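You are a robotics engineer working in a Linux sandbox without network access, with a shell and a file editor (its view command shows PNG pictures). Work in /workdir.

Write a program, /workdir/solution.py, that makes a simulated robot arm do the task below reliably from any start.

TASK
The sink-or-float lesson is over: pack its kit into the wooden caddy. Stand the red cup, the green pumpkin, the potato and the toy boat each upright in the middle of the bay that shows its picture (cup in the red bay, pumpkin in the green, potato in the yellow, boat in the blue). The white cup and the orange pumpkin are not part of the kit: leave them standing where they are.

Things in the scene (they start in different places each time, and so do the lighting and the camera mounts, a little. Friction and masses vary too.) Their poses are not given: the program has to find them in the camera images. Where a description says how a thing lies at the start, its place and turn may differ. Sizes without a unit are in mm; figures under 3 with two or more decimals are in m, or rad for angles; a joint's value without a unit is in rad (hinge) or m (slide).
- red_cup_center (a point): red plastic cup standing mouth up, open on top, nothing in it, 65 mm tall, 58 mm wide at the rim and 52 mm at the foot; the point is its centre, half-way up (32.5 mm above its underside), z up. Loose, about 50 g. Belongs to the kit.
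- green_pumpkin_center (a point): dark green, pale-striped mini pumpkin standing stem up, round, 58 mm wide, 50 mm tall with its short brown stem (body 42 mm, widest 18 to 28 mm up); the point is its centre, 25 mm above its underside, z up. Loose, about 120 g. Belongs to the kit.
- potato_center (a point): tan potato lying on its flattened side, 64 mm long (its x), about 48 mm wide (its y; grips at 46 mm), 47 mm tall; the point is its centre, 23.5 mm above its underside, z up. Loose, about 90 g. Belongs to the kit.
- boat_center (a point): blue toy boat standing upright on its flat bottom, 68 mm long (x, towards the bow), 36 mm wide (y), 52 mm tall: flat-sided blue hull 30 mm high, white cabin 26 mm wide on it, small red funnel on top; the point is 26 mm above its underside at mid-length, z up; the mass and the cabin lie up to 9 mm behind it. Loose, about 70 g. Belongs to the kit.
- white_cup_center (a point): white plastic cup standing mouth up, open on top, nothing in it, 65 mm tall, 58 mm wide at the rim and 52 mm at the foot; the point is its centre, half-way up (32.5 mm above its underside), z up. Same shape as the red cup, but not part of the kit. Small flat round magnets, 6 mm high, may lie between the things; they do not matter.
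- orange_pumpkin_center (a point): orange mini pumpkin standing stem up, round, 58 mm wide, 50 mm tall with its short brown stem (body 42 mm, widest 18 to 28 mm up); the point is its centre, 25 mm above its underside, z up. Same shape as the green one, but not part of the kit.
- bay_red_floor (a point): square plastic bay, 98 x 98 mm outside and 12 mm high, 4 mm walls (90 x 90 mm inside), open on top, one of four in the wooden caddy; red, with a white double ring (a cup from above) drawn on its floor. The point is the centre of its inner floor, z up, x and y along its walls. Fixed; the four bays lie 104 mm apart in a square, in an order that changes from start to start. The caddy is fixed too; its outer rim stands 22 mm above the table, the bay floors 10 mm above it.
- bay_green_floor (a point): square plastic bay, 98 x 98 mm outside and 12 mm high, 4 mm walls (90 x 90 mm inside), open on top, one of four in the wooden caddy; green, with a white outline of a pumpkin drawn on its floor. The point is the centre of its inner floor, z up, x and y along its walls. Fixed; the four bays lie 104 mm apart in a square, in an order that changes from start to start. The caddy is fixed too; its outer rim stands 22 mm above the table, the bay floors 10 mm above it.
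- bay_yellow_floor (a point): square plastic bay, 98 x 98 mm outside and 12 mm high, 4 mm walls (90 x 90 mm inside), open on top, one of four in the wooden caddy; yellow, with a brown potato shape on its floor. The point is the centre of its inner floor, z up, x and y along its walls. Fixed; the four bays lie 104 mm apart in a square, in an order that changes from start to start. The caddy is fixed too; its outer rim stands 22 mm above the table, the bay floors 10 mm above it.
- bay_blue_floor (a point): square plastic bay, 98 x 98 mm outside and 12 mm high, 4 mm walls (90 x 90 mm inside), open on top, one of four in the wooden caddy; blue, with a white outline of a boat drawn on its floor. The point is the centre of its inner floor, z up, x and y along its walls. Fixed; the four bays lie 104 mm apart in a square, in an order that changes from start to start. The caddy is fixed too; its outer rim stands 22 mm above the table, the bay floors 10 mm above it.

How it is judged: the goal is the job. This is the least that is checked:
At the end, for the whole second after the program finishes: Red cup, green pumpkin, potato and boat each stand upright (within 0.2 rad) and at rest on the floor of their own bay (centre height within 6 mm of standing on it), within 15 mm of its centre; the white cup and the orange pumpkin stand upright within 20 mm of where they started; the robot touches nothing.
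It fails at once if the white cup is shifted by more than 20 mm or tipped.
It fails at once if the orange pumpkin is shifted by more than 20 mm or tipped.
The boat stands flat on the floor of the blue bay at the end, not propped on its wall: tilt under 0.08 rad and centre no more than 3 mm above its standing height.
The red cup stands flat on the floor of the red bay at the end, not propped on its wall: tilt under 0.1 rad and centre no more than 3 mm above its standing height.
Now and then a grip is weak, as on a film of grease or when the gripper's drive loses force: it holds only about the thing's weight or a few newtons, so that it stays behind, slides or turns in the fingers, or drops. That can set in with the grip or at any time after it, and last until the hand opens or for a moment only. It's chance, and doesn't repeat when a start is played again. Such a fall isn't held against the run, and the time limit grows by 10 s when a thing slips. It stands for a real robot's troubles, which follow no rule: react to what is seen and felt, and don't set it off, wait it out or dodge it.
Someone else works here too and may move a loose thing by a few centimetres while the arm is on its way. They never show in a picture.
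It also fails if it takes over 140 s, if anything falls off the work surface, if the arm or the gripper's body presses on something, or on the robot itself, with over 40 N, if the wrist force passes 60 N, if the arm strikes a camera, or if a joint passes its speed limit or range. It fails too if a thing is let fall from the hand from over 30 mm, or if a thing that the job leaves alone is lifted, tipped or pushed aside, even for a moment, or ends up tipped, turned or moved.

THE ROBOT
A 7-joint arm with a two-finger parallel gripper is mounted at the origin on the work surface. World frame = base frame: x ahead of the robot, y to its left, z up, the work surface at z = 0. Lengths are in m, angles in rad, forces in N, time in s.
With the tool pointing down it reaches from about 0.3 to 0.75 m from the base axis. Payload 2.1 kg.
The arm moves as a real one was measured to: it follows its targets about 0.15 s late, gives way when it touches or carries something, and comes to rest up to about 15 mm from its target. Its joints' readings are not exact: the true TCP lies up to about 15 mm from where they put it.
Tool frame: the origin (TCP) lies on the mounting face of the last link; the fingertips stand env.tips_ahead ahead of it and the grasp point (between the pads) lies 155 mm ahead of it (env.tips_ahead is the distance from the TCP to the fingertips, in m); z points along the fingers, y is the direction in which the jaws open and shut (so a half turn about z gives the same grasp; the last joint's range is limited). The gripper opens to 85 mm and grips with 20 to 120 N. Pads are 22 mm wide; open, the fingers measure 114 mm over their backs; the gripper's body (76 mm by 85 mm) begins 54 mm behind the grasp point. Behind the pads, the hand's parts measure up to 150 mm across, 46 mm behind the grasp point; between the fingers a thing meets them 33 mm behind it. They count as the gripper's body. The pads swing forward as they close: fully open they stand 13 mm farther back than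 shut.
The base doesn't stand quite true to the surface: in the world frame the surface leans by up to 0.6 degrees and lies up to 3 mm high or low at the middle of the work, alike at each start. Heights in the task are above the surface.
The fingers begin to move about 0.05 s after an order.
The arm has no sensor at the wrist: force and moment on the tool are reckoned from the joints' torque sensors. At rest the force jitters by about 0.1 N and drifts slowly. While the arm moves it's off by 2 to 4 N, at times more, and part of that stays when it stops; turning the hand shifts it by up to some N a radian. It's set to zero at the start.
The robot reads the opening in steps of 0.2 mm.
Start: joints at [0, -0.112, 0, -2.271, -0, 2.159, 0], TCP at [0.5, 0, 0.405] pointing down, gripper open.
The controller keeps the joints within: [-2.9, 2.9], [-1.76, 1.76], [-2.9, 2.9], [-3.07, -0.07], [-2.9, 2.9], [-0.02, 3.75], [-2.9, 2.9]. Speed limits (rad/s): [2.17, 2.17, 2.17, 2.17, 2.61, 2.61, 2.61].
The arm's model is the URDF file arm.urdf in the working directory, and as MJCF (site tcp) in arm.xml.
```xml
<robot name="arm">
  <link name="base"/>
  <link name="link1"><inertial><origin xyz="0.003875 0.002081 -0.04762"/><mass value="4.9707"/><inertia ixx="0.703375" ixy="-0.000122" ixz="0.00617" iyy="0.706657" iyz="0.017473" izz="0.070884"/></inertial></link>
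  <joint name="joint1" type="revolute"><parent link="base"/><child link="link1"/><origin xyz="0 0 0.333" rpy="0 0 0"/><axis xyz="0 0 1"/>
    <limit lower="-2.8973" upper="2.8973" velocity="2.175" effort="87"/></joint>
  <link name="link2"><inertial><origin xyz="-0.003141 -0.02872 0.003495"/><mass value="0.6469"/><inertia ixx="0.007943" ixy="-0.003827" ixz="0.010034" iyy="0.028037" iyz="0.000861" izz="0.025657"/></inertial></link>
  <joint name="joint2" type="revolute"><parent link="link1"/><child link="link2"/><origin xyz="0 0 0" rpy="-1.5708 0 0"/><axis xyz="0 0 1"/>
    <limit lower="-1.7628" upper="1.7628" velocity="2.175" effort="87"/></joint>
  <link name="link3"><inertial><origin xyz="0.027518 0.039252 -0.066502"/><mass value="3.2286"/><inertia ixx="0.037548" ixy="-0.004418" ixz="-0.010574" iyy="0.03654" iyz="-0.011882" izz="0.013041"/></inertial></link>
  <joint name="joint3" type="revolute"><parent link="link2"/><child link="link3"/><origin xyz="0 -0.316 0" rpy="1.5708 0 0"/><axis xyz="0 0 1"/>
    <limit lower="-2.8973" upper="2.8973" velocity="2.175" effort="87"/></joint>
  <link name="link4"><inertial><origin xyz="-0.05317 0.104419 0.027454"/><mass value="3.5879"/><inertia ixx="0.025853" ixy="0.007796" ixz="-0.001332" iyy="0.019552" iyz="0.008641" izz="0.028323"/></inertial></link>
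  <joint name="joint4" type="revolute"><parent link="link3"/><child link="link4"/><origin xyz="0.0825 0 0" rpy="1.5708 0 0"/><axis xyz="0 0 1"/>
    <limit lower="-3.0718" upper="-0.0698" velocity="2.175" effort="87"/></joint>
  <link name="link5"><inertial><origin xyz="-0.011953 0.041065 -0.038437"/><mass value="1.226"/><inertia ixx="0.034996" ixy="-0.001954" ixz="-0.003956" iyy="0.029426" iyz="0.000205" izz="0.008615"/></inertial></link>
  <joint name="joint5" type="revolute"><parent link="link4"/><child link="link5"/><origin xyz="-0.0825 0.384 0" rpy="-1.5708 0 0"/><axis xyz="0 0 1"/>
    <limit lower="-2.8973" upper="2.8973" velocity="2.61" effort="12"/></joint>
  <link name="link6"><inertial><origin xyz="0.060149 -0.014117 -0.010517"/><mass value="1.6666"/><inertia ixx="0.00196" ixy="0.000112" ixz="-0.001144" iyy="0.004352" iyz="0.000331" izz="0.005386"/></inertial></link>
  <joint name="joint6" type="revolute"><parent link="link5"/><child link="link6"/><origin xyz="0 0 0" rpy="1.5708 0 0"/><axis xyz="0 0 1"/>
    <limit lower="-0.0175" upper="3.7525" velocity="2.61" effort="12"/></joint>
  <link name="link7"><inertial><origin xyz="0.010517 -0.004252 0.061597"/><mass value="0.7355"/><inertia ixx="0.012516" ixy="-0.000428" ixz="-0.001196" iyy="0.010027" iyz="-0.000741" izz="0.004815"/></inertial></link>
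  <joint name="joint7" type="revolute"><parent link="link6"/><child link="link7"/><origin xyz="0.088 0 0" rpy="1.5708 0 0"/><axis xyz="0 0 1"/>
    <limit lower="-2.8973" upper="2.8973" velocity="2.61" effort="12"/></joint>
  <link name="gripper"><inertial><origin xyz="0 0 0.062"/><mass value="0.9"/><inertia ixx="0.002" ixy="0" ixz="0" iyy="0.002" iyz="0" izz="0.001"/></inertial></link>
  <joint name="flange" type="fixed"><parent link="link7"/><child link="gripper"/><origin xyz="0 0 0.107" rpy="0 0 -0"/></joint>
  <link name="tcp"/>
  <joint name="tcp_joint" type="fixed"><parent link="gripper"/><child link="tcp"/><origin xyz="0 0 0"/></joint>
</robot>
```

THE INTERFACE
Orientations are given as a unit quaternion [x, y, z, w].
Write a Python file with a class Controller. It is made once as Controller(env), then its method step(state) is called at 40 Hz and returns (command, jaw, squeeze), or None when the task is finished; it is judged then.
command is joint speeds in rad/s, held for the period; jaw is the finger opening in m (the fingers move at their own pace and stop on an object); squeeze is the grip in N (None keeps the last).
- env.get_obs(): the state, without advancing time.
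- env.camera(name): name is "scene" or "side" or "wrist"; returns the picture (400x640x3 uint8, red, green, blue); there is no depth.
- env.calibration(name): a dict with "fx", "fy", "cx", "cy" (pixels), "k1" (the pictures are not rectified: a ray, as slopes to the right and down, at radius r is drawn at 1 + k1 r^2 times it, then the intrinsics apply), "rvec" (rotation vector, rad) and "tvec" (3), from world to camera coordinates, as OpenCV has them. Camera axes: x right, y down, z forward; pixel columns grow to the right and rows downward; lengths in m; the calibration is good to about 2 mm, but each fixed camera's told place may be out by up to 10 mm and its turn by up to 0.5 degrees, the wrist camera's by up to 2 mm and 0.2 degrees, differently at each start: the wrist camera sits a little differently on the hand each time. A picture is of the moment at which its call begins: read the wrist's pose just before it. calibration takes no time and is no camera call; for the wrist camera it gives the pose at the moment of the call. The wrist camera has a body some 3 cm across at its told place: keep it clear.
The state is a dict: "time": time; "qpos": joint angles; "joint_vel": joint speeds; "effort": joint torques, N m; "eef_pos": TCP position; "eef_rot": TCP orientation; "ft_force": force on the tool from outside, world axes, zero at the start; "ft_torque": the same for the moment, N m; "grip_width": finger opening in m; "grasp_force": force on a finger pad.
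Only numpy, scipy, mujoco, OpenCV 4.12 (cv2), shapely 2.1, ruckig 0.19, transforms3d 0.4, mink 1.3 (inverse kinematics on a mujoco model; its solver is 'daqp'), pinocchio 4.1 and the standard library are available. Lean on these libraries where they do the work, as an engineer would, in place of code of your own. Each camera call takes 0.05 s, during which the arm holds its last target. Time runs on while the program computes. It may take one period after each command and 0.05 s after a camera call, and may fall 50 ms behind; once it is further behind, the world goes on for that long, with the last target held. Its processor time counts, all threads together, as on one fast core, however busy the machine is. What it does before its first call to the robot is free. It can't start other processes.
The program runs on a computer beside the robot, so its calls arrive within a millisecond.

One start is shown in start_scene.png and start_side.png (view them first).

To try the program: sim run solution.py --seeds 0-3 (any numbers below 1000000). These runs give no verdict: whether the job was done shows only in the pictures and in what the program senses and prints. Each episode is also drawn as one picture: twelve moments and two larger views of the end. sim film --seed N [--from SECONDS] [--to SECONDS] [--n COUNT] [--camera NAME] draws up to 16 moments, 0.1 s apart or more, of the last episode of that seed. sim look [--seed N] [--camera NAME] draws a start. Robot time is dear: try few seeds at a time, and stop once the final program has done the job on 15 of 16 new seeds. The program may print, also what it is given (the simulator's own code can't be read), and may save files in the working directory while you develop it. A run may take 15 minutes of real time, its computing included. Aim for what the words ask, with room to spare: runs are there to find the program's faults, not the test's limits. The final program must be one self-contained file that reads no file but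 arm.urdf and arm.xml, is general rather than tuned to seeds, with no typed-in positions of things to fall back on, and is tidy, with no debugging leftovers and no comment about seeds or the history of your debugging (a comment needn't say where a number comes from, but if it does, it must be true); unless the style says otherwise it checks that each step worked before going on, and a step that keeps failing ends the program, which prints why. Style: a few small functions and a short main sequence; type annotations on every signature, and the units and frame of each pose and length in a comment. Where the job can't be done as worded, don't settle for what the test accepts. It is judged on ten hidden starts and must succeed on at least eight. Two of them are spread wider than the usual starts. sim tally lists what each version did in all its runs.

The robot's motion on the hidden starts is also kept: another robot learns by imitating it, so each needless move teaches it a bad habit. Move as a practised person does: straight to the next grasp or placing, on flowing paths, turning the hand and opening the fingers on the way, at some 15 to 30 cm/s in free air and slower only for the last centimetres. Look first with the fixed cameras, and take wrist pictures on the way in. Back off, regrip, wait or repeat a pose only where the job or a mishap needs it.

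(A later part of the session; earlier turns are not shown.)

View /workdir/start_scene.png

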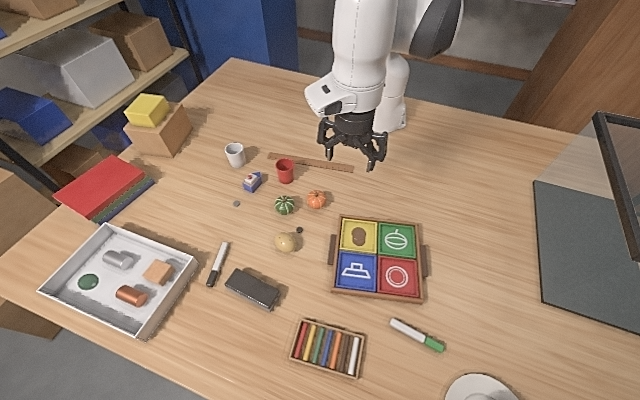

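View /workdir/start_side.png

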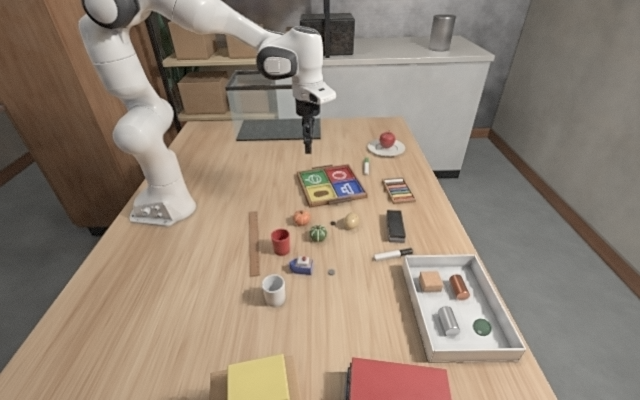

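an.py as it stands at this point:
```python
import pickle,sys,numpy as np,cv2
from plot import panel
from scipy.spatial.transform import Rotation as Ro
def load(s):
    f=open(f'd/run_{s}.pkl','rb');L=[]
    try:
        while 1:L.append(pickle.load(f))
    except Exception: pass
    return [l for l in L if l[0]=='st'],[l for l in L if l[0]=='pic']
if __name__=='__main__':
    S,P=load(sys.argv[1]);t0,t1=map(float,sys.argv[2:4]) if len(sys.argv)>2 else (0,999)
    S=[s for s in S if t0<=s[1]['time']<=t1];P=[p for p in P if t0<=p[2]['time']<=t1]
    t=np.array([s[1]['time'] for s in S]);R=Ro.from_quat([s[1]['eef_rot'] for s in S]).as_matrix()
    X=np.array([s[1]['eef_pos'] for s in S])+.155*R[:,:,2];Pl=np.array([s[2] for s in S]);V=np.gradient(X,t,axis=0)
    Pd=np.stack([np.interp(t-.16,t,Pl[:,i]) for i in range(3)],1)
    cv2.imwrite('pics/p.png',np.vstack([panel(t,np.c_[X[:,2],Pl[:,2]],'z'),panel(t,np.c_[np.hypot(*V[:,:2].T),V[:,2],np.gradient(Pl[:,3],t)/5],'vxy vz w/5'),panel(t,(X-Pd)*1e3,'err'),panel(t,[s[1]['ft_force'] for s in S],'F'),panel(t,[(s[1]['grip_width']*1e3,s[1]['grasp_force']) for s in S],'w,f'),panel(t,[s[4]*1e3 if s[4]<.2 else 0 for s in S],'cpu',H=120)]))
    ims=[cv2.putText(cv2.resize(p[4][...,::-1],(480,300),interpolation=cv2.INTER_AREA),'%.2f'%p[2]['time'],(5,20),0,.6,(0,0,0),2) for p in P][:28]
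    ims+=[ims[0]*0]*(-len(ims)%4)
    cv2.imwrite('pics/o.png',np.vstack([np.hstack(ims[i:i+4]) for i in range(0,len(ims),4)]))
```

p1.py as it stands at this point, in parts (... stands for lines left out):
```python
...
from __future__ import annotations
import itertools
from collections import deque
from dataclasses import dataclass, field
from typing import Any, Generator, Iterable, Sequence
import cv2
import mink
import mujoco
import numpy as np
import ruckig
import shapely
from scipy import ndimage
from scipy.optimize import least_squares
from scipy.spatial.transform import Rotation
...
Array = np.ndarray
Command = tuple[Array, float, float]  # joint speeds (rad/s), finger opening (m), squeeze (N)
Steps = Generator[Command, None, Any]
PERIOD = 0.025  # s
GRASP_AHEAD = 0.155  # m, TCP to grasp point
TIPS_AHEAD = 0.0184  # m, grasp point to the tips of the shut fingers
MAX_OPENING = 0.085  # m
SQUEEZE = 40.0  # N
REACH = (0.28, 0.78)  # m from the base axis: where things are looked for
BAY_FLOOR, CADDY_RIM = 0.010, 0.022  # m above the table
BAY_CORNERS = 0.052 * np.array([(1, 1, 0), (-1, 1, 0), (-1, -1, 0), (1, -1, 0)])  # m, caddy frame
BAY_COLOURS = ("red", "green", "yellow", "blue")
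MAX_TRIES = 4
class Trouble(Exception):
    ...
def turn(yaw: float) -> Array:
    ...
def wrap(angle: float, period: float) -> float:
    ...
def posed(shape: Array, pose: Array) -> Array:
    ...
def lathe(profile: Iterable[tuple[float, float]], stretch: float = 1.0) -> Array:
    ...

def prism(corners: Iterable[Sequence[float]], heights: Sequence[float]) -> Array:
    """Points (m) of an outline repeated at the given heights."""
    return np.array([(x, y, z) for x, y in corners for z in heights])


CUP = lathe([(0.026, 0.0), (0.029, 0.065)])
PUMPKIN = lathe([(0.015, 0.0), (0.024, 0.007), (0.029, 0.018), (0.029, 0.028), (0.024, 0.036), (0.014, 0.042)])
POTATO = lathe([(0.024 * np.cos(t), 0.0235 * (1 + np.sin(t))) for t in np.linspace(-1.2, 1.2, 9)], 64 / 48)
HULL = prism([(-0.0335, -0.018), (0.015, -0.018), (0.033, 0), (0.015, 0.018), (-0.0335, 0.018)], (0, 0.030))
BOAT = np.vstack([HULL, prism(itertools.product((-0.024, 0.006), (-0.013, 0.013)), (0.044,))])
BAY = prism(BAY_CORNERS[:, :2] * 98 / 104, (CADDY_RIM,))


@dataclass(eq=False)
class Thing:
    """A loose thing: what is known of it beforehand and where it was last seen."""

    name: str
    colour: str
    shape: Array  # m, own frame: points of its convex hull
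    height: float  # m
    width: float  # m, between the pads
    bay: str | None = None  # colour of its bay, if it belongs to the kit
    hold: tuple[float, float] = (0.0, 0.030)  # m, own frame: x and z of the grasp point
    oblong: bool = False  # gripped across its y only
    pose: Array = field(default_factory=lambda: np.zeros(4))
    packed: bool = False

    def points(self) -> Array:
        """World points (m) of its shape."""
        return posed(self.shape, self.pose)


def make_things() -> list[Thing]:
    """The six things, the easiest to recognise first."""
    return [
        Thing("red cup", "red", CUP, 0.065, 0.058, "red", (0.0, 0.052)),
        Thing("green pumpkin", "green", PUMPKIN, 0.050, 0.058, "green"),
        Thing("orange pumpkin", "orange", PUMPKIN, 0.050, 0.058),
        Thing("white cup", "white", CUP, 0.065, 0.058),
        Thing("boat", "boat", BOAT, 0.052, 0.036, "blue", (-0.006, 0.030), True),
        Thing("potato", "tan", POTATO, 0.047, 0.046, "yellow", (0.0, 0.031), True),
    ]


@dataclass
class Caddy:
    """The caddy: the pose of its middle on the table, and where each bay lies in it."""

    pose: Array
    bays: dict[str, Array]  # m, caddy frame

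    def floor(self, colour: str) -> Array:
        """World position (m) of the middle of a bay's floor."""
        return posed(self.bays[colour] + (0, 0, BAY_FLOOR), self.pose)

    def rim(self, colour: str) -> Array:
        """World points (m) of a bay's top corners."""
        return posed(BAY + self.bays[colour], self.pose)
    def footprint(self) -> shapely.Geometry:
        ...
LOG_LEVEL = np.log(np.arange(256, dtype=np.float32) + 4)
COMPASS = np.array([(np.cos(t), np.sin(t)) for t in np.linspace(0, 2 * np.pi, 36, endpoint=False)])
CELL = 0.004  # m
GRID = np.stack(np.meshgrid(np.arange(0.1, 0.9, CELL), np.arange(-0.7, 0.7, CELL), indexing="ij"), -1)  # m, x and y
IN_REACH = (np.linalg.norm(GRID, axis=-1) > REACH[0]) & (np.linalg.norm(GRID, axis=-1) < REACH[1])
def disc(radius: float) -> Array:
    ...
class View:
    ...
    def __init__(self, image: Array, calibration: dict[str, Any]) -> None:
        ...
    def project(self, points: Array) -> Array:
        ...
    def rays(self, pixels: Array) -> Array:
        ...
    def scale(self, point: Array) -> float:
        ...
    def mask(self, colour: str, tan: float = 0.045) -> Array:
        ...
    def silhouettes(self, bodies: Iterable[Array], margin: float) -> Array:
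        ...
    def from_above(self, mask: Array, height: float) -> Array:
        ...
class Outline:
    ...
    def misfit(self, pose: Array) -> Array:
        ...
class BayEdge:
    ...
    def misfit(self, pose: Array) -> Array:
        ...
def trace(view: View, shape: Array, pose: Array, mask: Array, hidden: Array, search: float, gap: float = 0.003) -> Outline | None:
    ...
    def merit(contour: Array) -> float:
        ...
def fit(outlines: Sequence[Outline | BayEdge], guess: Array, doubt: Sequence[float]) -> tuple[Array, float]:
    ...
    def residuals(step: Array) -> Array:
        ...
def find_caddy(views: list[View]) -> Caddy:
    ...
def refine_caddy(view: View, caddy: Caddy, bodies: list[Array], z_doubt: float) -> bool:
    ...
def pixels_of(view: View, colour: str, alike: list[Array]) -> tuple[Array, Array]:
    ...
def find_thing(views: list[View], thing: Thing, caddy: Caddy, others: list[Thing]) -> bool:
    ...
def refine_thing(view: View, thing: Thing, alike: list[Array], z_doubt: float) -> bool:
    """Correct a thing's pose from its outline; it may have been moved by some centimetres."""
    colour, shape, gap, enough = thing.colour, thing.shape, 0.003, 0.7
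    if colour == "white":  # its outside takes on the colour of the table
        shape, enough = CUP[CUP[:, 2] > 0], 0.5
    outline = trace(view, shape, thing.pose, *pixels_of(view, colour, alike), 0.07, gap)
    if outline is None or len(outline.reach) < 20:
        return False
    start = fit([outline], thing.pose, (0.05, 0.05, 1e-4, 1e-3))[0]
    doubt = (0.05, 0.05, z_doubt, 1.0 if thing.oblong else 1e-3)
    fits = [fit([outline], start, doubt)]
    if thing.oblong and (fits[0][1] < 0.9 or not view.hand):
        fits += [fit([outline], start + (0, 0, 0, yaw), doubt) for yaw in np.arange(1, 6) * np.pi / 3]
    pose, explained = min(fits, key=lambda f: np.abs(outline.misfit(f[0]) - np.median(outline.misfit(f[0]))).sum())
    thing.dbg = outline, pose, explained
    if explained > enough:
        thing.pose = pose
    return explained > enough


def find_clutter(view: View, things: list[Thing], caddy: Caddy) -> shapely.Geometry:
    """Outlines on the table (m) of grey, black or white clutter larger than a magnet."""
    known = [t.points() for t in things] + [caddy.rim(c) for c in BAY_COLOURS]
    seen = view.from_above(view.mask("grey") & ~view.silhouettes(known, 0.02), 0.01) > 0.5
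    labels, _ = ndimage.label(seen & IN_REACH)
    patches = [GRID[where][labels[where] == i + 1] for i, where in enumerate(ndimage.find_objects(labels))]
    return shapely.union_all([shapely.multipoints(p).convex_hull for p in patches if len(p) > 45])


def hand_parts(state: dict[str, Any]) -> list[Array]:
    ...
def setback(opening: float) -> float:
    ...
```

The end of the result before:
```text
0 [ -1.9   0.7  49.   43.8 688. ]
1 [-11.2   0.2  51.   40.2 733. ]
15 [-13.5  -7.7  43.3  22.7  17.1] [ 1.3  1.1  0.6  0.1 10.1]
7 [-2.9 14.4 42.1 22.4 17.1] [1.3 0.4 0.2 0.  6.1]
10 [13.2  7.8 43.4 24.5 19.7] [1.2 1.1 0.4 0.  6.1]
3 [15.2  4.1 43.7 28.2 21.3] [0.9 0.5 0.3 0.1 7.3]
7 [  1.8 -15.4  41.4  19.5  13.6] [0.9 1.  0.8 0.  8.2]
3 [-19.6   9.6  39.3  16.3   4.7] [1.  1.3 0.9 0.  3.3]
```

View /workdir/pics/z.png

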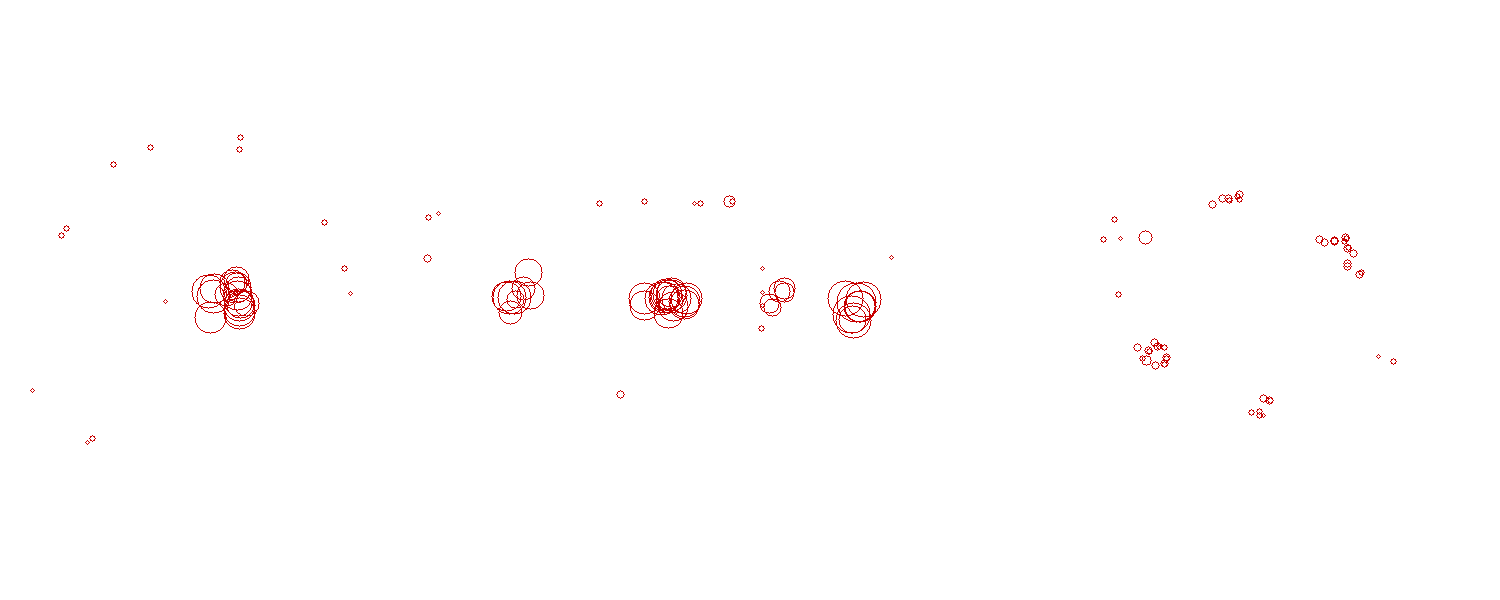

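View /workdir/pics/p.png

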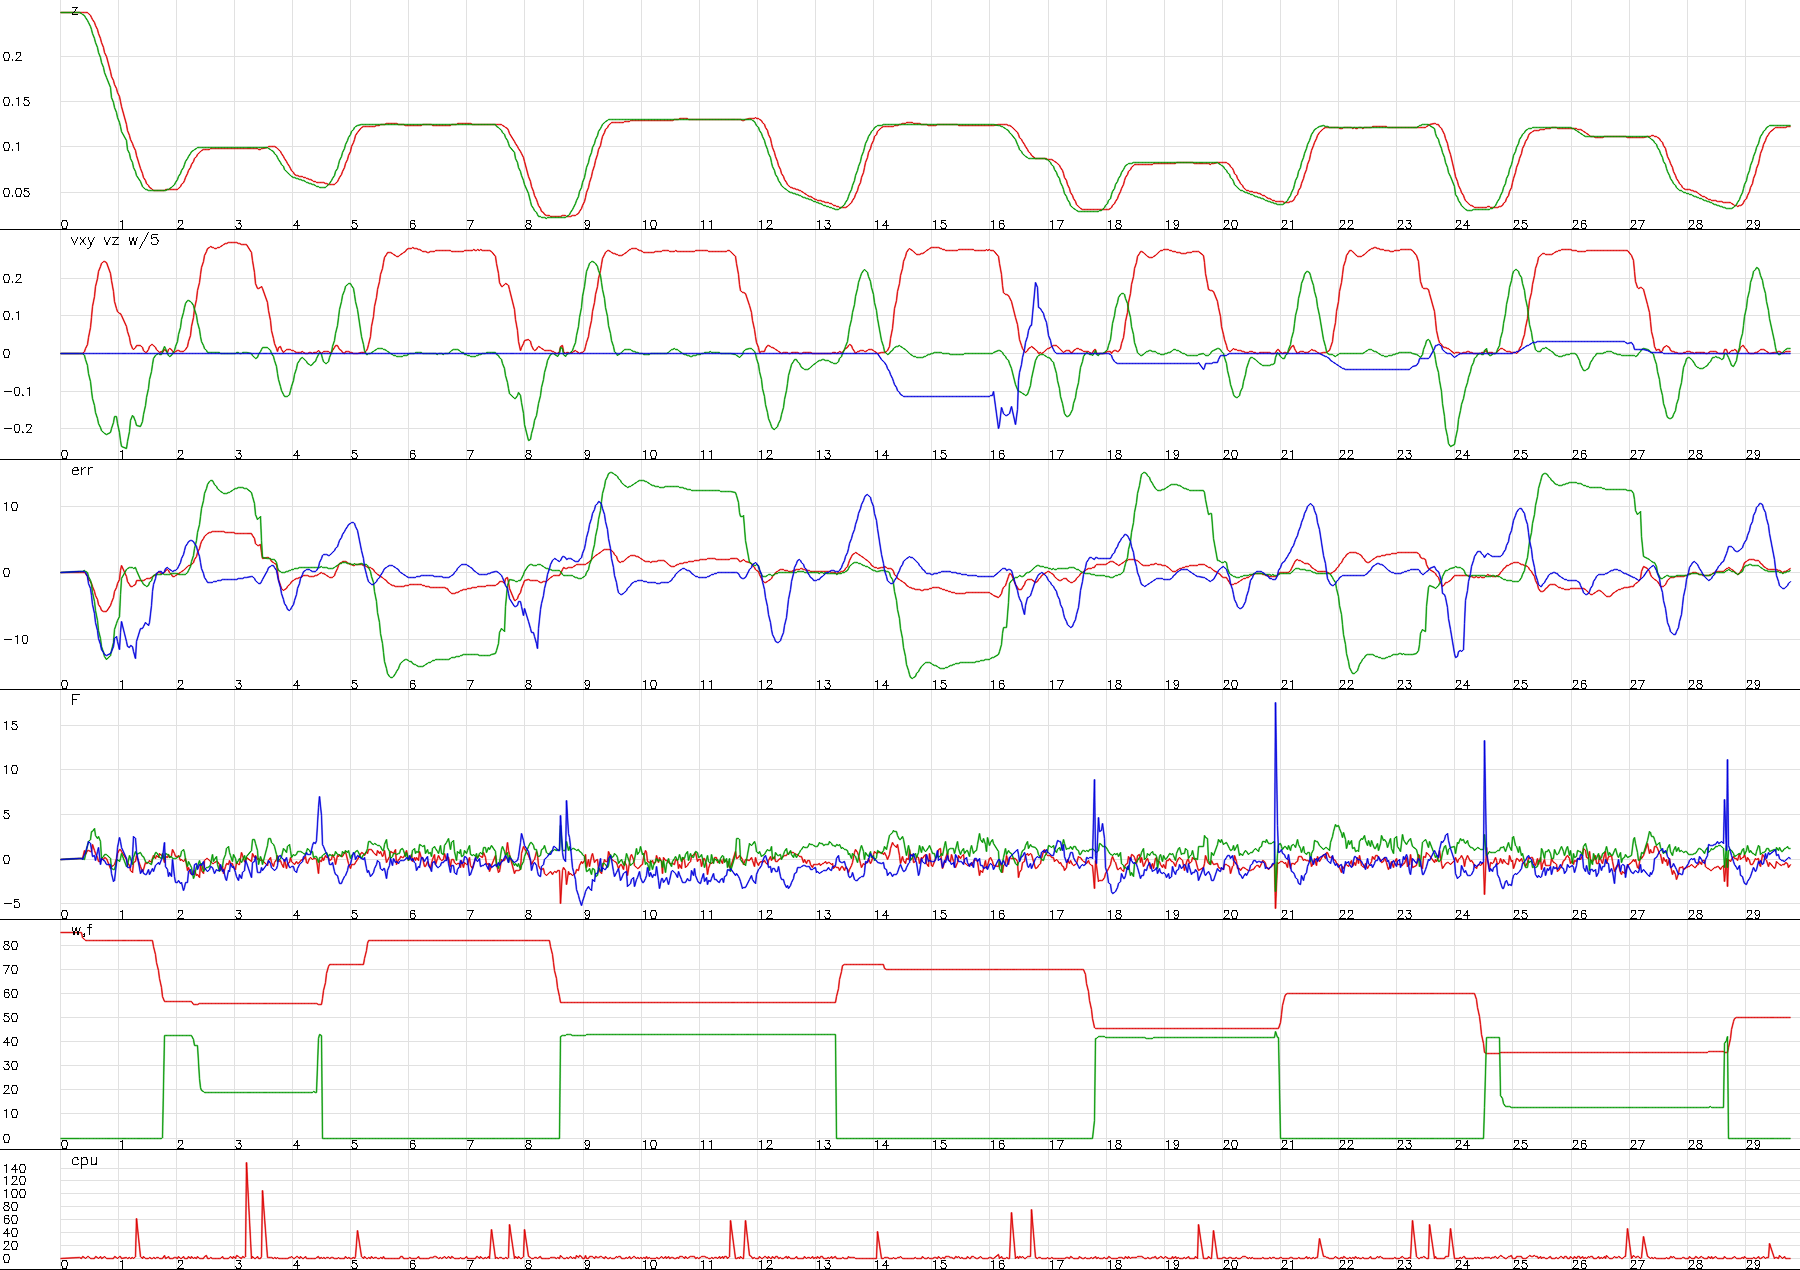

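```bash
cd /workdir; python - <<'E'
s=open('p1.py').read()
def rep(a,b):
    global s
    assert s.count(a)==1,a
    s=s.replace(a,b)
rep("(0.024, 0.007), (0.029, 0.018), (0.029, 0.028), (0.024, 0.036)","(0.0235, 0.007), (0.0284, 0.018), (0.0284, 0.028), (0.0235, 0.036)")
a=s.index("HULL = prism");b=s.index("@dataclass\nclass Caddy")
s=s[:a]+'''HULL = prism([(-0.0335, -0.018), (0.015, -0.018), (0.033, 0), (0.015, 0.018), (-0.0335, 0.018)], (0, 0.030))
CABIN = prism(itertools.product((-0.024, 0.006), (-0.013, 0.013)), (0.044,))
DECK = prism(itertools.product((-0.031, 0.014), (-0.015, 0.015)), (0.031,))
CUP_RIM = CUP[CUP[:, 2] > 0]
BAY = prism(BAY_CORNERS[:, :2] * 98 / 104, (CADDY_RIM,))


@dataclass(eq=False)
class Thing:
    """A loose thing: what is known of it beforehand and where it was last seen."""

    name: str
    colour: str
    shape: Array  # m, own frame: points of its convex hull
    height: float  # m
    width: float  # m, between the pads
    bay: str | None = None  # colour of its bay, if it belongs to the kit
    hold: tuple[float, float] = (0.0, 0.030)  # m, own frame: x and z of the grasp point
    oblong: bool = False  # gripped across its y only
    crown: Array | None = None  # m, own frame: the part that stands out against its own bay
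    marks: Sequence[tuple[float, float, float]] = ()  # m, own frame: reddish spots on top (stem, funnel, eyes)
    pose: Array = field(default_factory=lambda: np.zeros(4))
    packed: bool = False
    mishaps: int = 0

    def points(self) -> Array:
        """World points (m) of its shape."""
        return posed(self.shape, self.pose)


def make_things() -> list[Thing]:
    """The six things, the easiest to recognise first."""
    return [
        Thing("red cup", "red", CUP, 0.065, 0.057, "red", (0.0, 0.052), crown=CUP_RIM),
        Thing("green pumpkin", "green", PUMPKIN, 0.050, 0.057, "green", crown=PUMPKIN, marks=[(0, 0, 0.049)]),
        Thing("orange pumpkin", "orange", PUMPKIN, 0.050, 0.057),
        Thing("white cup", "white", CUP, 0.065, 0.057),
        Thing("boat", "boat", np.vstack([HULL, CABIN]), 0.052, 0.036, "blue", (-0.006, 0.030), oblong=True,
              crown=np.vstack([DECK, CABIN]), marks=[(-0.011, 0, 0.051)]),
        Thing("potato", "tan", POTATO, 0.047, 0.046, "yellow", (0.0, 0.031), oblong=True,
              crown=POTATO, marks=[(-0.014, -0.007, 0.0435), (0.014, 0.007, 0.0435)]),
    ]


'''+s[b:]
rep("CUP[CUP[:, 2] > 0], 0.5","CUP_RIM, 0.5")
rep('''def find_clutter''','''def spot_in_bay(view: View, thing: Thing, search: float, yaws: Iterable[float]) -> bool:
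    """Correct the pose of a thing that stands in the bay of its own colour, by edges within search (m) of it."""
    layers = (view.light, 2 * view.rg, 2 * view.gb)
    slopes = np.dstack([cv2.Sobel(layer, -1, *axis, ksize=5, scale=1 / 128) for axis in ((1, 0), (0, 1)) for layer in layers])
    steps = np.arange(-search, search + 1e-6, 0.001 + search / 60)
    shifts = np.array([(x, y, 0) for x in steps for y in steps])
    middle = posed(thing.crown.mean(0), thing.pose)
    moves = (view.project(middle + shifts) - view.project(middle)).round().astype(int)
    best_score, best_pose = 0.0, thing.pose
    for yaw in yaws:
        ring = shapely.multipoints(view.project(posed(thing.crown, np.r_[thing.pose[:3], yaw]))).convex_hull.exterior
        edge = shapely.get_coordinates(ring.interpolate(np.arange(48) / 48, normalized=True))
        tangent = np.roll(edge, -1, 0) - np.roll(edge, 1, 0)
        normal = tangent[:, ::-1] * (1, -1) / np.linalg.norm(tangent, axis=1, keepdims=True)
        x, y = np.clip(moves[:, None] + edge.round().astype(int), 0, np.array(view.light.shape[::-1]) - 1).transpose(2, 0, 1)
        seen = slopes[y, x]
        across = abs(seen[..., :3] * normal[:, :1] + seen[..., 3:] * normal[:, 1:]).sum(-1)
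        along = abs(seen[..., :3] * normal[:, 1:] - seen[..., 3:] * normal[:, :1]).sum(-1)
        scores = np.clip((across - along) / 0.05, 0, 1).mean(1)
        if scores.max() > best_score:
            best_score, best_pose = scores.max(), np.r_[thing.pose[:3] + shifts[scores.argmax()], yaw]
    thing.dbg = best_score
    if best_score > 0.5:
        thing.pose = best_pose
    return best_score > 0.5


def top_side_up(view: View, thing: Thing) -> bool:
    """Whether a thing's marks show where they would if it stood upright."""
    scale = view.scale(thing.pose[:3] + (0, 0, thing.height))
    reddish = cv2.blur(view.rg - 0.3 * view.light, (3, 3))
    spots = cv2.morphologyEx(reddish, cv2.MORPH_TOPHAT, np.ones((round(0.018 * scale),) * 2, np.uint8))
    size = (round(0.01 * scale),) * 2
    thing.mk = [cv2.getRectSubPix(spots, size, tuple(view.project(posed(np.array(m), thing.pose)))).max() for m in thing.marks]
    return all(cv2.getRectSubPix(spots, size, tuple(view.project(posed(np.array(m), thing.pose)))).max() > 0.11 for m in thing.marks)


def find_clutter''')
open('p1.py','w').write(s)
E
cat > t7.py <<'E'
from p1 import *
from an import load
import time
np.set_printoptions(precision=1,suppress=True,linewidth=200)
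R={};N={};TB={}
for s in [0,1]+list(range(10,18)):
    S,P=load(s)
    for p in P:
        if p[1]!='wrist' or not p[6]:continue
        T=make_things();c=Caddy(p[6]['pose'].copy(),p[6]['bays']);v=None
        for t,(n,q,k) in zip(T,p[5]):
            if not t.bay:continue
            t.pose=q.copy();fl=c.floor(t.bay);d=np.linalg.norm(q[:2]-p[2]['eef_pos'][:2]);v=v or View(p[4],p[3]);v.hand=hand_parts(p[2])
            if s>1 and p[2]['time']>1 and p[2]['grasp_force']<1 and d<.02 and np.linalg.norm(q[:2]-fl[:2])<.02:
                refine_caddy(v,c,[t.points()],1e-5);fl=c.floor(t.bay);t.pose[2]=fl[2];t0=time.process_time();ok=spot_in_bay(v,t,.012,[q[3]]);up=top_side_up(v,t);t1=time.process_time()-t0
                e=t.pose.copy();r='%.2f %s %s %.0fms'%(t.dbg,(t.pose[:2]-fl[:2])*1e3,np.array(t.mk)*100,t1*1e3)
                t.pose=np.r_[fl+[.01,.01,0],0];spot_in_bay(v,t,.04,np.arange(0,6.28,.2) if t.oblong else [0]);R.setdefault(n,[]).append(r+' wide %.2f %s'%(t.dbg,(t.pose-e)*[1e3,1e3,0,57]))
            elif p[2]['time']>1 and p[2]['grasp_force']<1 and np.linalg.norm(q[:2]-fl[:2])>.12 and abs(v.project(fl)-[320,170]).max()<170:
                t.pose=np.r_[fl,0];spot_in_bay(v,t,.04,np.arange(0,6.28,.2) if t.oblong else [0]);N.setdefault(n,[]).append('%.2f%s'%(t.dbg,'U' if top_side_up(v,t) else ''))
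            elif p[2]['grasp_force']<1 and d<.03 and q[2]<.01 and p[2]['time']>.5:
                t.pose[2]=0
                if refine_thing(v,t,[c.rim(t.bay)],.004): top_side_up(v,t);TB.setdefault(n,[]).append((min(t.mk+[9]),t.pose[2]))
for n in R: print(n);print('\n'.join(R[n]));print(' empty',N.get(n));print(' table marks',np.sort(np.array(TB[n])[:,0])[:6]*100,'z',np.array(TB[n])[:,1].mean()*1e3,np.array(TB[n])[:,1].std()*1e3)
for s,t,i in((0,11,1),(1,4.3,5),(0,18.8,0)):
    S,P=load(s);p=min([p for p in P if p[1]=='wrist'],key=lambda p:abs(p[2]['time']-t));v=View(p[4],p[3]);v.hand=hand_parts(p[2]);T=make_things()[i]
    r=v.rays(np.array([{1:(55,180),5:(155,135),0:(345,345)}[i]]))[0];T.pose=np.r_[(v.eye+r*(.025-v.eye[2])/r[2])[:2],0,0];print('tipped',T.name,refine_thing(v,T,[],.001),getattr(T,'dbg',[0]*3)[2],top_side_up(v,T),T.mk)
E
python t7.py
```

```text
green pumpkin
0.75 [-0.9 -2.3] [44.7] 30ms wide 0.75 [-0.8  0.6  0.  -0. ]
0.78 [1.8 1.3] [41.9] 25ms wide 0.73 [-0.1 -1.3  0.  -0. ]
0.74 [-2.3 -0.4] [51.9] 30ms wide 0.72 [  5.6   2.    0.  -15. ]
0.84 [-3.3 -0.9] [36.9] 23ms wide 0.72 [ 1.7 -0.7  0.   0.2]
0.69 [-6.7 -2.7] [41.1] 25ms wide 0.69 [-21.6  19.4   0.    0. ]
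0.72 [-4.7 -4. ] [38.3] 29ms wide 0.69 [-20.3  24.    0.  -29.7]
0.73 [-2.8 -2.4] [37.4] 29ms wide 0.69 [-22.2 -12.6   0.    2.7]
 empty ['0.77', '0.66U', '0.60U', '0.72U', '0.65U', '0.75U', '0.69U', '0.63U', '0.69U', '0.70U', '0.70U', '0.57U']
 table marks [35.  35.8 36.2 36.4 36.4 36.8] z -1.1118857063913152 2.448292180258019
red cup
0.95 [ 0.5 -4.8] [] 18ms wide 0.94 [ 1.2 -0.2  0.   0.2]
0.94 [1.  0.8] [] 23ms wide 0.94 [ 0.7 -0.8  0.  15.1]
0.83 [-1.6 -1.1] [] 28ms wide 0.95 [ -0.1  -2.2   0.  -14.8]
0.80 [-2.9 -0.1] [] 23ms wide 0.85 [-0.4  1.8  0.   0.1]
0.95 [-0.3 -0.3] [] 26ms wide 0.91 [ 1.9  0.3  0.  -0. ]
0.92 [-1.5 -4.3] [] 25ms wide 0.91 [-1.9 -0.7  0.   0. ]
0.90 [-2.8 -1.7] [] 25ms wide 0.88 [-2.2 -1.6  0.  17.2]
0.88 [4.3 3.3] [] 31ms wide 0.95 [ -1.   -1.6   0.  -42.3]
 empty ['0.75U', '0.77U', '0.74U', '0.76U', '0.73U', '0.70U', '0.74U', '0.78U', '0.76U']
 table marks [900. 900. 900. 900. 900. 900.] z 0.871414480313491 1.5057626488657205
boat
1.00 [-0.9 -2.5] [91.8] 29ms wide 1.00 [-14.1   2.5   0.  179.8]
1.00 [ 1.  -0.3] [79.9] 21ms wide 1.00 [ -14.3    3.7    0.  -175.6]
1.00 [1.  1.4] [76.7] 24ms wide 1.00 [ 0.7  0.3  0.  -2.2]
1.00 [-2.8 -0.5] [75.4] 17ms wide 1.00 [ 1.1  0.5  0.  -1.3]
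1.00 [0.8 1.6] [71.5] 22ms wide 1.00 [  -2.5   16.7    0.  -178. ]
1.00 [ 1.2 -1.5] [69.2] 22ms wide 0.98 [ 2.1 -0.1  0.   3. ]
1.00 [ 1.6 -1.5] [64.4] 34ms wide 1.00 [  16.7   -0.2    0.  -176.4]
1.00 [-0.6  0.1] [98.5] 23ms wide 0.98 [  17.2   -0.1    0.  -176.8]
 empty ['0.75', '0.70', '0.73', '0.74', '0.85', '0.75', '0.75U', '0.74U', '0.78', '0.72U', '0.70U', '0.72U', '0.73U', '0.71', '0.74U']
 table marks [65.8 67.3 68.  70.5 72.3 76.7] z 2.5446097261034666 1.2885236824291988
potato
0.97 [ 0.7 -3.6] [27.1 29.5] 24ms wide 0.90 [-0.7  0.2  0.   3.3]
0.99 [-0.7  2.5] [24.5 27.4] 22ms wide 0.94 [  0.7  -0.9   0.  173.2]
0.93 [ 1.3 -0.9] [21.2 29.9] 26ms wide 0.77 [ 0.3  0.9  0.  12.6]
0.79 [-1.3 -1.4] [24.1 34.9] 26ms wide 0.79 [ -0.3   1.4   0.  177.4]
0.76 [-2.   3.2] [16.7 30.3] 24ms wide 0.82 [   0.3    0.2    0.  -353.8]
0.94 [ 3.4 -0.6] [28.7 18.9] 38ms wide 0.87 [  -0.1   -1.1    0.  -174.4]
0.83 [-1.3 -2. ] [28.1 25.5] 26ms wide 0.75 [ 1.3 -1.4  0.   5.6]
0.84 [ 1.  -0.6] [32.8 22.9] 35ms wide 0.83 [-1.   0.6  0.   5.2]
 empty ['0.54', '0.58', '0.62', '0.62', '0.66', '0.64', '0.50', '0.69', '0.56', '0.75U', '0.63', '0.73', '0.54', '0.58']
 table marks [ 8.1 12.6 15.2 16.7 17.2 17.3] z 1.1491068784633347 1.3497917940013942
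tipped green pumpkin True 0.7777777777777778 False [np.float32(0.009608873)]
tipped potato True 1.0 False [np.float32(0.024943603), np.float32(0.004139526)]
tipped red cup False 0.3103448275862069 True []
```

```bash
cd /workdir; python - <<'E'
s=open('p1.py').read()
a=s.index("def spot_in_bay");b=s.index("def find_clutter")
s=s[:a]+'''def sample(image: Array, pixels: Array) -> Array:
    """An image's values at pixels (x, y), or at the nearest ones inside it."""
    x, y = np.moveaxis(np.clip(pixels.round().astype(int), 0, np.array(image.shape[1::-1]) - 1), -1, 0)
    return image[y, x]


def near_marks(view: View, thing: Thing) -> Array:
    """The pixels within 5 mm of a small spot that is redder than what lies round it."""
    scale = view.scale(thing.pose[:3] + (0, 0, thing.height))
    reddish = cv2.blur(view.rg - 0.3 * view.light, (3, 3))
    contrast = cv2.morphologyEx(reddish, cv2.MORPH_TOPHAT, np.ones((round(0.018 * scale),) * 2, np.uint8))
    spots = (contrast > 0.07) & (view.rg > -0.05) if thing.colour == "tan" else (contrast > 0.2) & (view.rg > -0.03)
    return cv2.dilate(spots.view(np.uint8), np.ones((round(0.01 * scale),) * 2, np.uint8))


def top_side_up(view: View, thing: Thing) -> bool:
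    """Whether a thing's marks show where they would if it stood upright."""
    marks = view.project(posed(np.reshape(thing.marks, (-1, 3)), thing.pose))
    return bool(sample(near_marks(view, thing), marks).all())


def spot_in_bay(view: View, thing: Thing, search: float, yaws: Iterable[float]) -> bool:
    """Find a thing upright in the bay of its own colour, by its edges and marks, within search (m) of its pose."""
    layers = (view.light, 2 * view.rg, 2 * view.gb)
    slopes = np.dstack([cv2.Sobel(layer, -1, *axis, ksize=5, scale=1 / 128) for axis in ((1, 0), (0, 1)) for layer in layers])
    if thing.colour != "boat":  # all that is white then belongs to the drawing on the floor
        slopes[cv2.dilate(view.mask("white"), disc(3)) > 0] = 0
    spots, steps = near_marks(view, thing), np.arange(-search, search + 1e-6, 0.001 + search / 60)
    shifts = np.array([(x, y, 0) for x in steps for y in steps])
    middle = posed(thing.crown.mean(0), thing.pose)
    moves = (view.project(middle + shifts) - view.project(middle))[:, None]
    best_score, best_pose = 0.0, thing.pose
    for yaw in yaws:
        pose = np.r_[thing.pose[:3], yaw]
        marked = sample(spots, moves + view.project(posed(np.reshape(thing.marks, (-1, 3)), pose))).all(1)
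        ring = shapely.multipoints(view.project(posed(thing.crown, pose))).convex_hull.exterior
        edge = shapely.get_coordinates(ring.interpolate(np.arange(48) / 48, normalized=True))
        tangent = np.roll(edge, -1, 0) - np.roll(edge, 1, 0)
        tx, ty = (tangent / np.linalg.norm(tangent, axis=1, keepdims=True)).T[..., None]
        gx, gy = np.split(sample(slopes, moves[marked] + edge), 2, -1)
        scores = np.clip((abs(gx * ty - gy * tx) - abs(gx * tx + gy * ty)).sum(-1) / 0.05, 0, 1).mean(1)
        if scores.max(initial=0) > best_score:
            best_score, best_pose = scores.max(), pose + np.r_[shifts[marked][scores.argmax()], 0]
    thing.dbg = best_score; thing.mk = []
    if best_score > 0.5:
        thing.pose = best_pose
    return best_score > 0.5


'''+s[b:]
open('p1.py','w').write(s)
E
sed -i "s/top_side_up(v,t);TB.setdefault(n,\[\]).append((min(t.mk+\[9\]),/TB.setdefault(n,[]).append((top_side_up(v,t),/; s/,T.mk)/)/" t7.py; python t7.py
```

```text
green pumpkin
0.74 [-0.9 -2.3] [] 22ms wide 0.65 [-0.8  0.6  0.  -0. ]
0.77 [3.  0.1] [] 29ms wide 0.70 [-4.6 -1.7  0.  -0. ]
0.76 [-1.1 -0.4] [] 36ms wide 0.68 [  4.4   2.    0.  -15. ]
0.82 [-3.3 -0.9] [] 20ms wide 0.73 [-0.   0.9  0.   0.2]
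0.69 [-6.7 -2.7] [] 35ms wide 0.61 [3.4 1.  0.  0. ]
0.71 [-3.5 -4. ] [] 39ms wide 0.66 [  3.5   2.3   0.  -29.7]
0.73 [-2.8 -2.4] [] 35ms wide 0.62 [1.1 2.4 0.  2.7]
 empty ['0.51U', '0.28', '0.34', '0.49', '0.45', '0.63U', '0.46', '0.36', '0.41', '0.03', '0.40', '0.26']
 table marks [100. 100. 100. 100. 100. 100.] z -1.1118857063913152 2.448292180258019
red cup
0.94 [ 0.5 -4.8] [] 31ms wide 0.95 [-0.5 -0.2  0.   0.2]
0.92 [1.  0.8] [] 32ms wide 0.95 [ 0.7 -0.8  0.  15.1]
0.83 [-1.6 -1.1] [] 27ms wide 0.92 [  1.6  -2.2   0.  -14.8]
0.78 [-2.9 -0.1] [] 46ms wide 0.86 [-0.4  1.8  0.   0.1]
0.93 [-0.3 -0.3] [] 35ms wide 0.91 [-1.4  0.3  0.  -0. ]
0.90 [-1.5 -4.3] [] 41ms wide 0.90 [-1.9 -0.7  0.   0. ]
0.92 [-2.8 -1.7] [] 43ms wide 0.87 [-2.2 -1.6  0.  17.2]
0.89 [4.3 3.3] [] 38ms wide 0.94 [ -1.   -1.6   0.  -42.3]
 empty ['0.65U', '0.68U', '0.66U', '0.67U', '0.66U', '0.61U', '0.70U', '0.78U', '0.67U']
 table marks [100. 100. 100. 100. 100. 100.] z 0.871414480313491 1.5057626488657205
boat
1.00 [ 0.3 -2.5] [] 32ms wide 1.00 [-17.    2.5   0.  179.8]
1.00 [ 2.2 -0.3] [] 31ms wide 0.98 [ -15.5    3.7    0.  -175.6]
1.00 [-0.2  2.6] [] 30ms wide 1.00 [ 1.9 -0.9  0.  -2.2]
1.00 [-2.8 -0.5] [] 37ms wide 1.00 [ 1.1  0.5  0.  -1.3]
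1.00 [0.8 1.6] [] 37ms wide 0.99 [  -2.5   16.7    0.  -178. ]
1.00 [ 2.4 -2.7] [] 33ms wide 0.98 [0.9 1.1 0.  3. ]
1.00 [ 0.4 -1.5] [] 32ms wide 0.99 [  17.9   -0.2    0.  -176.4]
1.00 [-0.6  0.1] [] 36ms wide 0.98 [ 17.2  -1.8   0.  176.6]
 empty ['0.54', '0.49', '0.44', '0.60U', '0.83U', '0.54', '0.72U', '0.59U', '0.66U', '0.67U', '0.49', '0.44', '0.72', '0.56U', '0.70']
 table marks [100. 100. 100. 100. 100. 100.] z 2.5446097261034666 1.2885236824291988
potato
0.96 [ 0.7 -3.6] [] 38ms wide 0.91 [  -0.7    0.2    0.  -179.1]
0.99 [-0.7  1.3] [] 34ms wide 0.93 [  0.7   0.3   0.  173.2]
0.94 [ 1.3 -0.9] [] 31ms wide 0.79 [  0.3  -2.5   0.  -10.2]
0.83 [-1.3 -1.4] [] 36ms wide 0.77 [ -0.3   1.4   0.  177.4]
0.79 [-2.   3.2] [] 38ms wide 0.83 [   0.3    0.2    0.  -353.8]
0.95 [ 3.4 -0.6] [] 36ms wide 0.86 [  -0.1   -1.1    0.  -356.8]
0.84 [-1.3 -2. ] [] 39ms wide 0.76 [ 1.3 -1.4  0.   5.6]
0.84 [ 1.  -0.6] [] 40ms wide 0.84 [-1.   0.6  0.   5.2]
 empty ['0.49', '0.49', '0.49', '0.57', '0.63U', '0.57U', '0.48U', '0.61U', '0.50U', '0.76U', '0.65U', '0.53U', '0.49', '0.53U']
 table marks [100. 100. 100. 100. 100. 100.] z 1.1491068784633347 1.3497917940013942
tipped green pumpkin True 0.7777777777777778 False
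tipped potato True 1.0 False
tipped red cup False 0.3103448275862069 True
```

```bash
cd /workdir; python - <<'E'
s=open('p1.py').read()
def rep(a,b):
    global s
    assert s.count(a)==1,a
    s=s.replace(a,b)
rep("crown: Array | None = None  # m, own frame: the part that stands out against its own bay","parts: Sequence[Array] = ()  # m, own frame: convex parts whose edges stand out against its own bay")
rep("crown=CUP_RIM","parts=[CUP_RIM]");rep("crown=PUMPKIN","parts=[PUMPKIN]");rep("crown=POTATO","parts=[POTATO]");rep("crown=np.vstack([DECK, CABIN])","parts=[HULL, DECK, CABIN]")
rep("thing.crown.mean(0)","thing.parts[-1].mean(0)")
a=s.index("        ring = shapely");b=s.index("        gx, gy")
s=s[:a]+'''        rings = [shapely.multipoints(view.project(posed(part, pose))).convex_hull.exterior for part in thing.parts]
        edge, ahead = (np.vstack([shapely.get_coordinates(r.interpolate((np.arange(48) + lead) / 48.5, normalized=True))
                                  for r in rings]) for lead in (0, 0.4))
        tx, ty = ((ahead - edge) / np.linalg.norm(ahead - edge, axis=1, keepdims=True)).T[..., None]
'''+s[b:]
rep("/ 0.05, 0, 1).mean(1)","/ 0.08, 0, 1).mean(1)\n        scores -= 3 * sample(drawing, moves[marked] + (edge + edge.mean(0)) / 2).mean(1)")
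rep('''    if thing.colour != "boat":  # all that is white then belongs to the drawing on the floor
        slopes[cv2.dilate(view.mask("white"), disc(3)) > 0] = 0
''','''    drawing = cv2.dilate(view.mask("white"), disc(3)) * (thing.colour != "boat")  # on the floor, where a thing would hide it
    slopes[drawing > 0] = 0
''')
open('p1.py','w').write(s)
E
python t7.py
```

```text
green pumpkin
0.55 [ 2.7 -2.3] [] 37ms wide 0.52 [23.9 18.9  0.  -0. ]
0.67 [0.6 1.3] [] 43ms wide 0.61 [ 1.1  0.4  0.  -0. ]
0.63 [1.3 0.8] [] 24ms wide 0.55 [  0.3  -0.8   0.  -15. ]
0.53 [-3.3 -0.9] [] 38ms wide 0.46 [13.3 10.9  0.   0.2]
0.58 [-6.7 -2.7] [] 24ms wide 0.51 [ 3.4 -0.6  0.   0. ]
0.61 [-3.5 -4. ] [] 35ms wide 0.55 [  3.5   0.6   0.  -29.7]
0.55 [-0.4 -2.4] [] 27ms wide 0.54 [-1.3  0.7  0.   2.7]
 empty ['0.45', '0.25', '0.29', '0.41', '0.39', '0.55U', '0.41', '0.31', '0.30', '0.02', '0.31', '0.19']
 table marks [100. 100. 100. 100. 100. 100.] z -1.1118857063913152 2.448292180258019
red cup
0.83 [ 0.5 -4.8] [] 34ms wide 0.91 [-2.2 -0.2  0.   0.2]
0.84 [ 1.  -0.4] [] 36ms wide 0.90 [ 0.7  0.4  0.  15.1]
0.79 [-1.6 -1.1] [] 29ms wide 0.89 [ -1.8  -3.9   0.  -14.8]
0.77 [-2.9 -0.1] [] 32ms wide 0.81 [-2.1  1.8  0.   0.1]
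0.90 [-0.3 -0.3] [] 21ms wide 0.86 [ 1.9  0.3  0.  -0. ]
0.84 [-1.5 -4.3] [] 45ms wide 0.82 [-1.9 -0.7  0.   0. ]
0.81 [-4.  -1.7] [] 38ms wide 0.82 [-1.  -1.6  0.  17.2]
0.83 [ 3.1 -0.3] [] 28ms wide 0.90 [  0.2   2.    0.  -42.3]
 empty ['0.33U', '0.34U', '0.32U', '0.41U', '0.33U', '0.37U', '0.46U', '0.57U', '0.36U']
 table marks [100. 100. 100. 100. 100. 100.] z 0.871414480313491 1.5057626488657205
boat
0.80 [ 0.3 -2.5] [] 49ms wide 0.78 [-15.3   2.5   0.  179.8]
0.81 [ 2.2 -0.3] [] 45ms wide 0.72 [ -13.9    3.7    0.  -175.6]
0.80 [1.  1.4] [] 57ms wide 0.77 [ 0.7  0.3  0.  -2.2]
0.89 [-1.6 -0.5] [] 45ms wide 0.82 [-0.1  0.5  0.  -1.3]
0.82 [0.8 2.8] [] 51ms wide 0.76 [0.8 0.5 0.  4.4]
0.87 [ 2.4 -2.7] [] 55ms wide 0.78 [-0.7  1.1  0.   3. ]
0.79 [ 1.6 -1.5] [] 42ms wide 0.73 [  16.7   -0.2    0.  -176.4]
0.91 [-0.6  0.1] [] 28ms wide 0.78 [  17.2   -0.1    0.  -176.8]
 empty ['0.47', '0.40', '0.40', '0.49', '0.62U', '0.41', '0.61', '0.39', '0.52U', '0.57', '0.41', '0.38', '0.58U', '0.45', '0.59']
 table marks [100. 100. 100. 100. 100. 100.] z 2.5446097261034666 1.2885236824291988
potato
0.75 [-1.7 -3.6] [] 35ms wide 0.79 [0.1 0.2 0.  3.3]
0.94 [-0.7  1.3] [] 31ms wide 0.78 [ -1.    0.3   0.  173.2]
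0.50 [ 1.3 -0.9] [] 32ms wide 0.53 [ 0.3  5.9  0.  35.4]
0.49 [-1.3  1. ] [] 46ms wide 0.57 [ -0.3   0.6   0.  177.4]
0.37 [-2.  -0.4] [] 41ms wide 0.48 [  12.    10.4    0.  -638.8]
0.73 [ 3.4 -1.8] [] 38ms wide 0.68 [   1.6    1.8    0.  -174.4]
0.60 [-1.3 -2. ] [] 28ms wide 0.57 [ 1.3 -1.4  0.   5.6]
0.67 [ 1.  -0.6] [] 22ms wide 0.67 [ 0.6 -1.1  0.  -6.2]
 empty ['0.47', '0.46', '0.44', '0.53', '0.56U', '0.49', '0.46U', '0.53U', '0.48', '0.67U', '0.58U', '0.48', '0.45', '0.45']
 table marks [100. 100. 100. 100. 100. 100.] z 1.1491068784633347 1.3497917940013942
tipped green pumpkin True 0.7777777777777778 False
tipped potato True 1.0 False
tipped red cup False 0.3103448275862069 True
```

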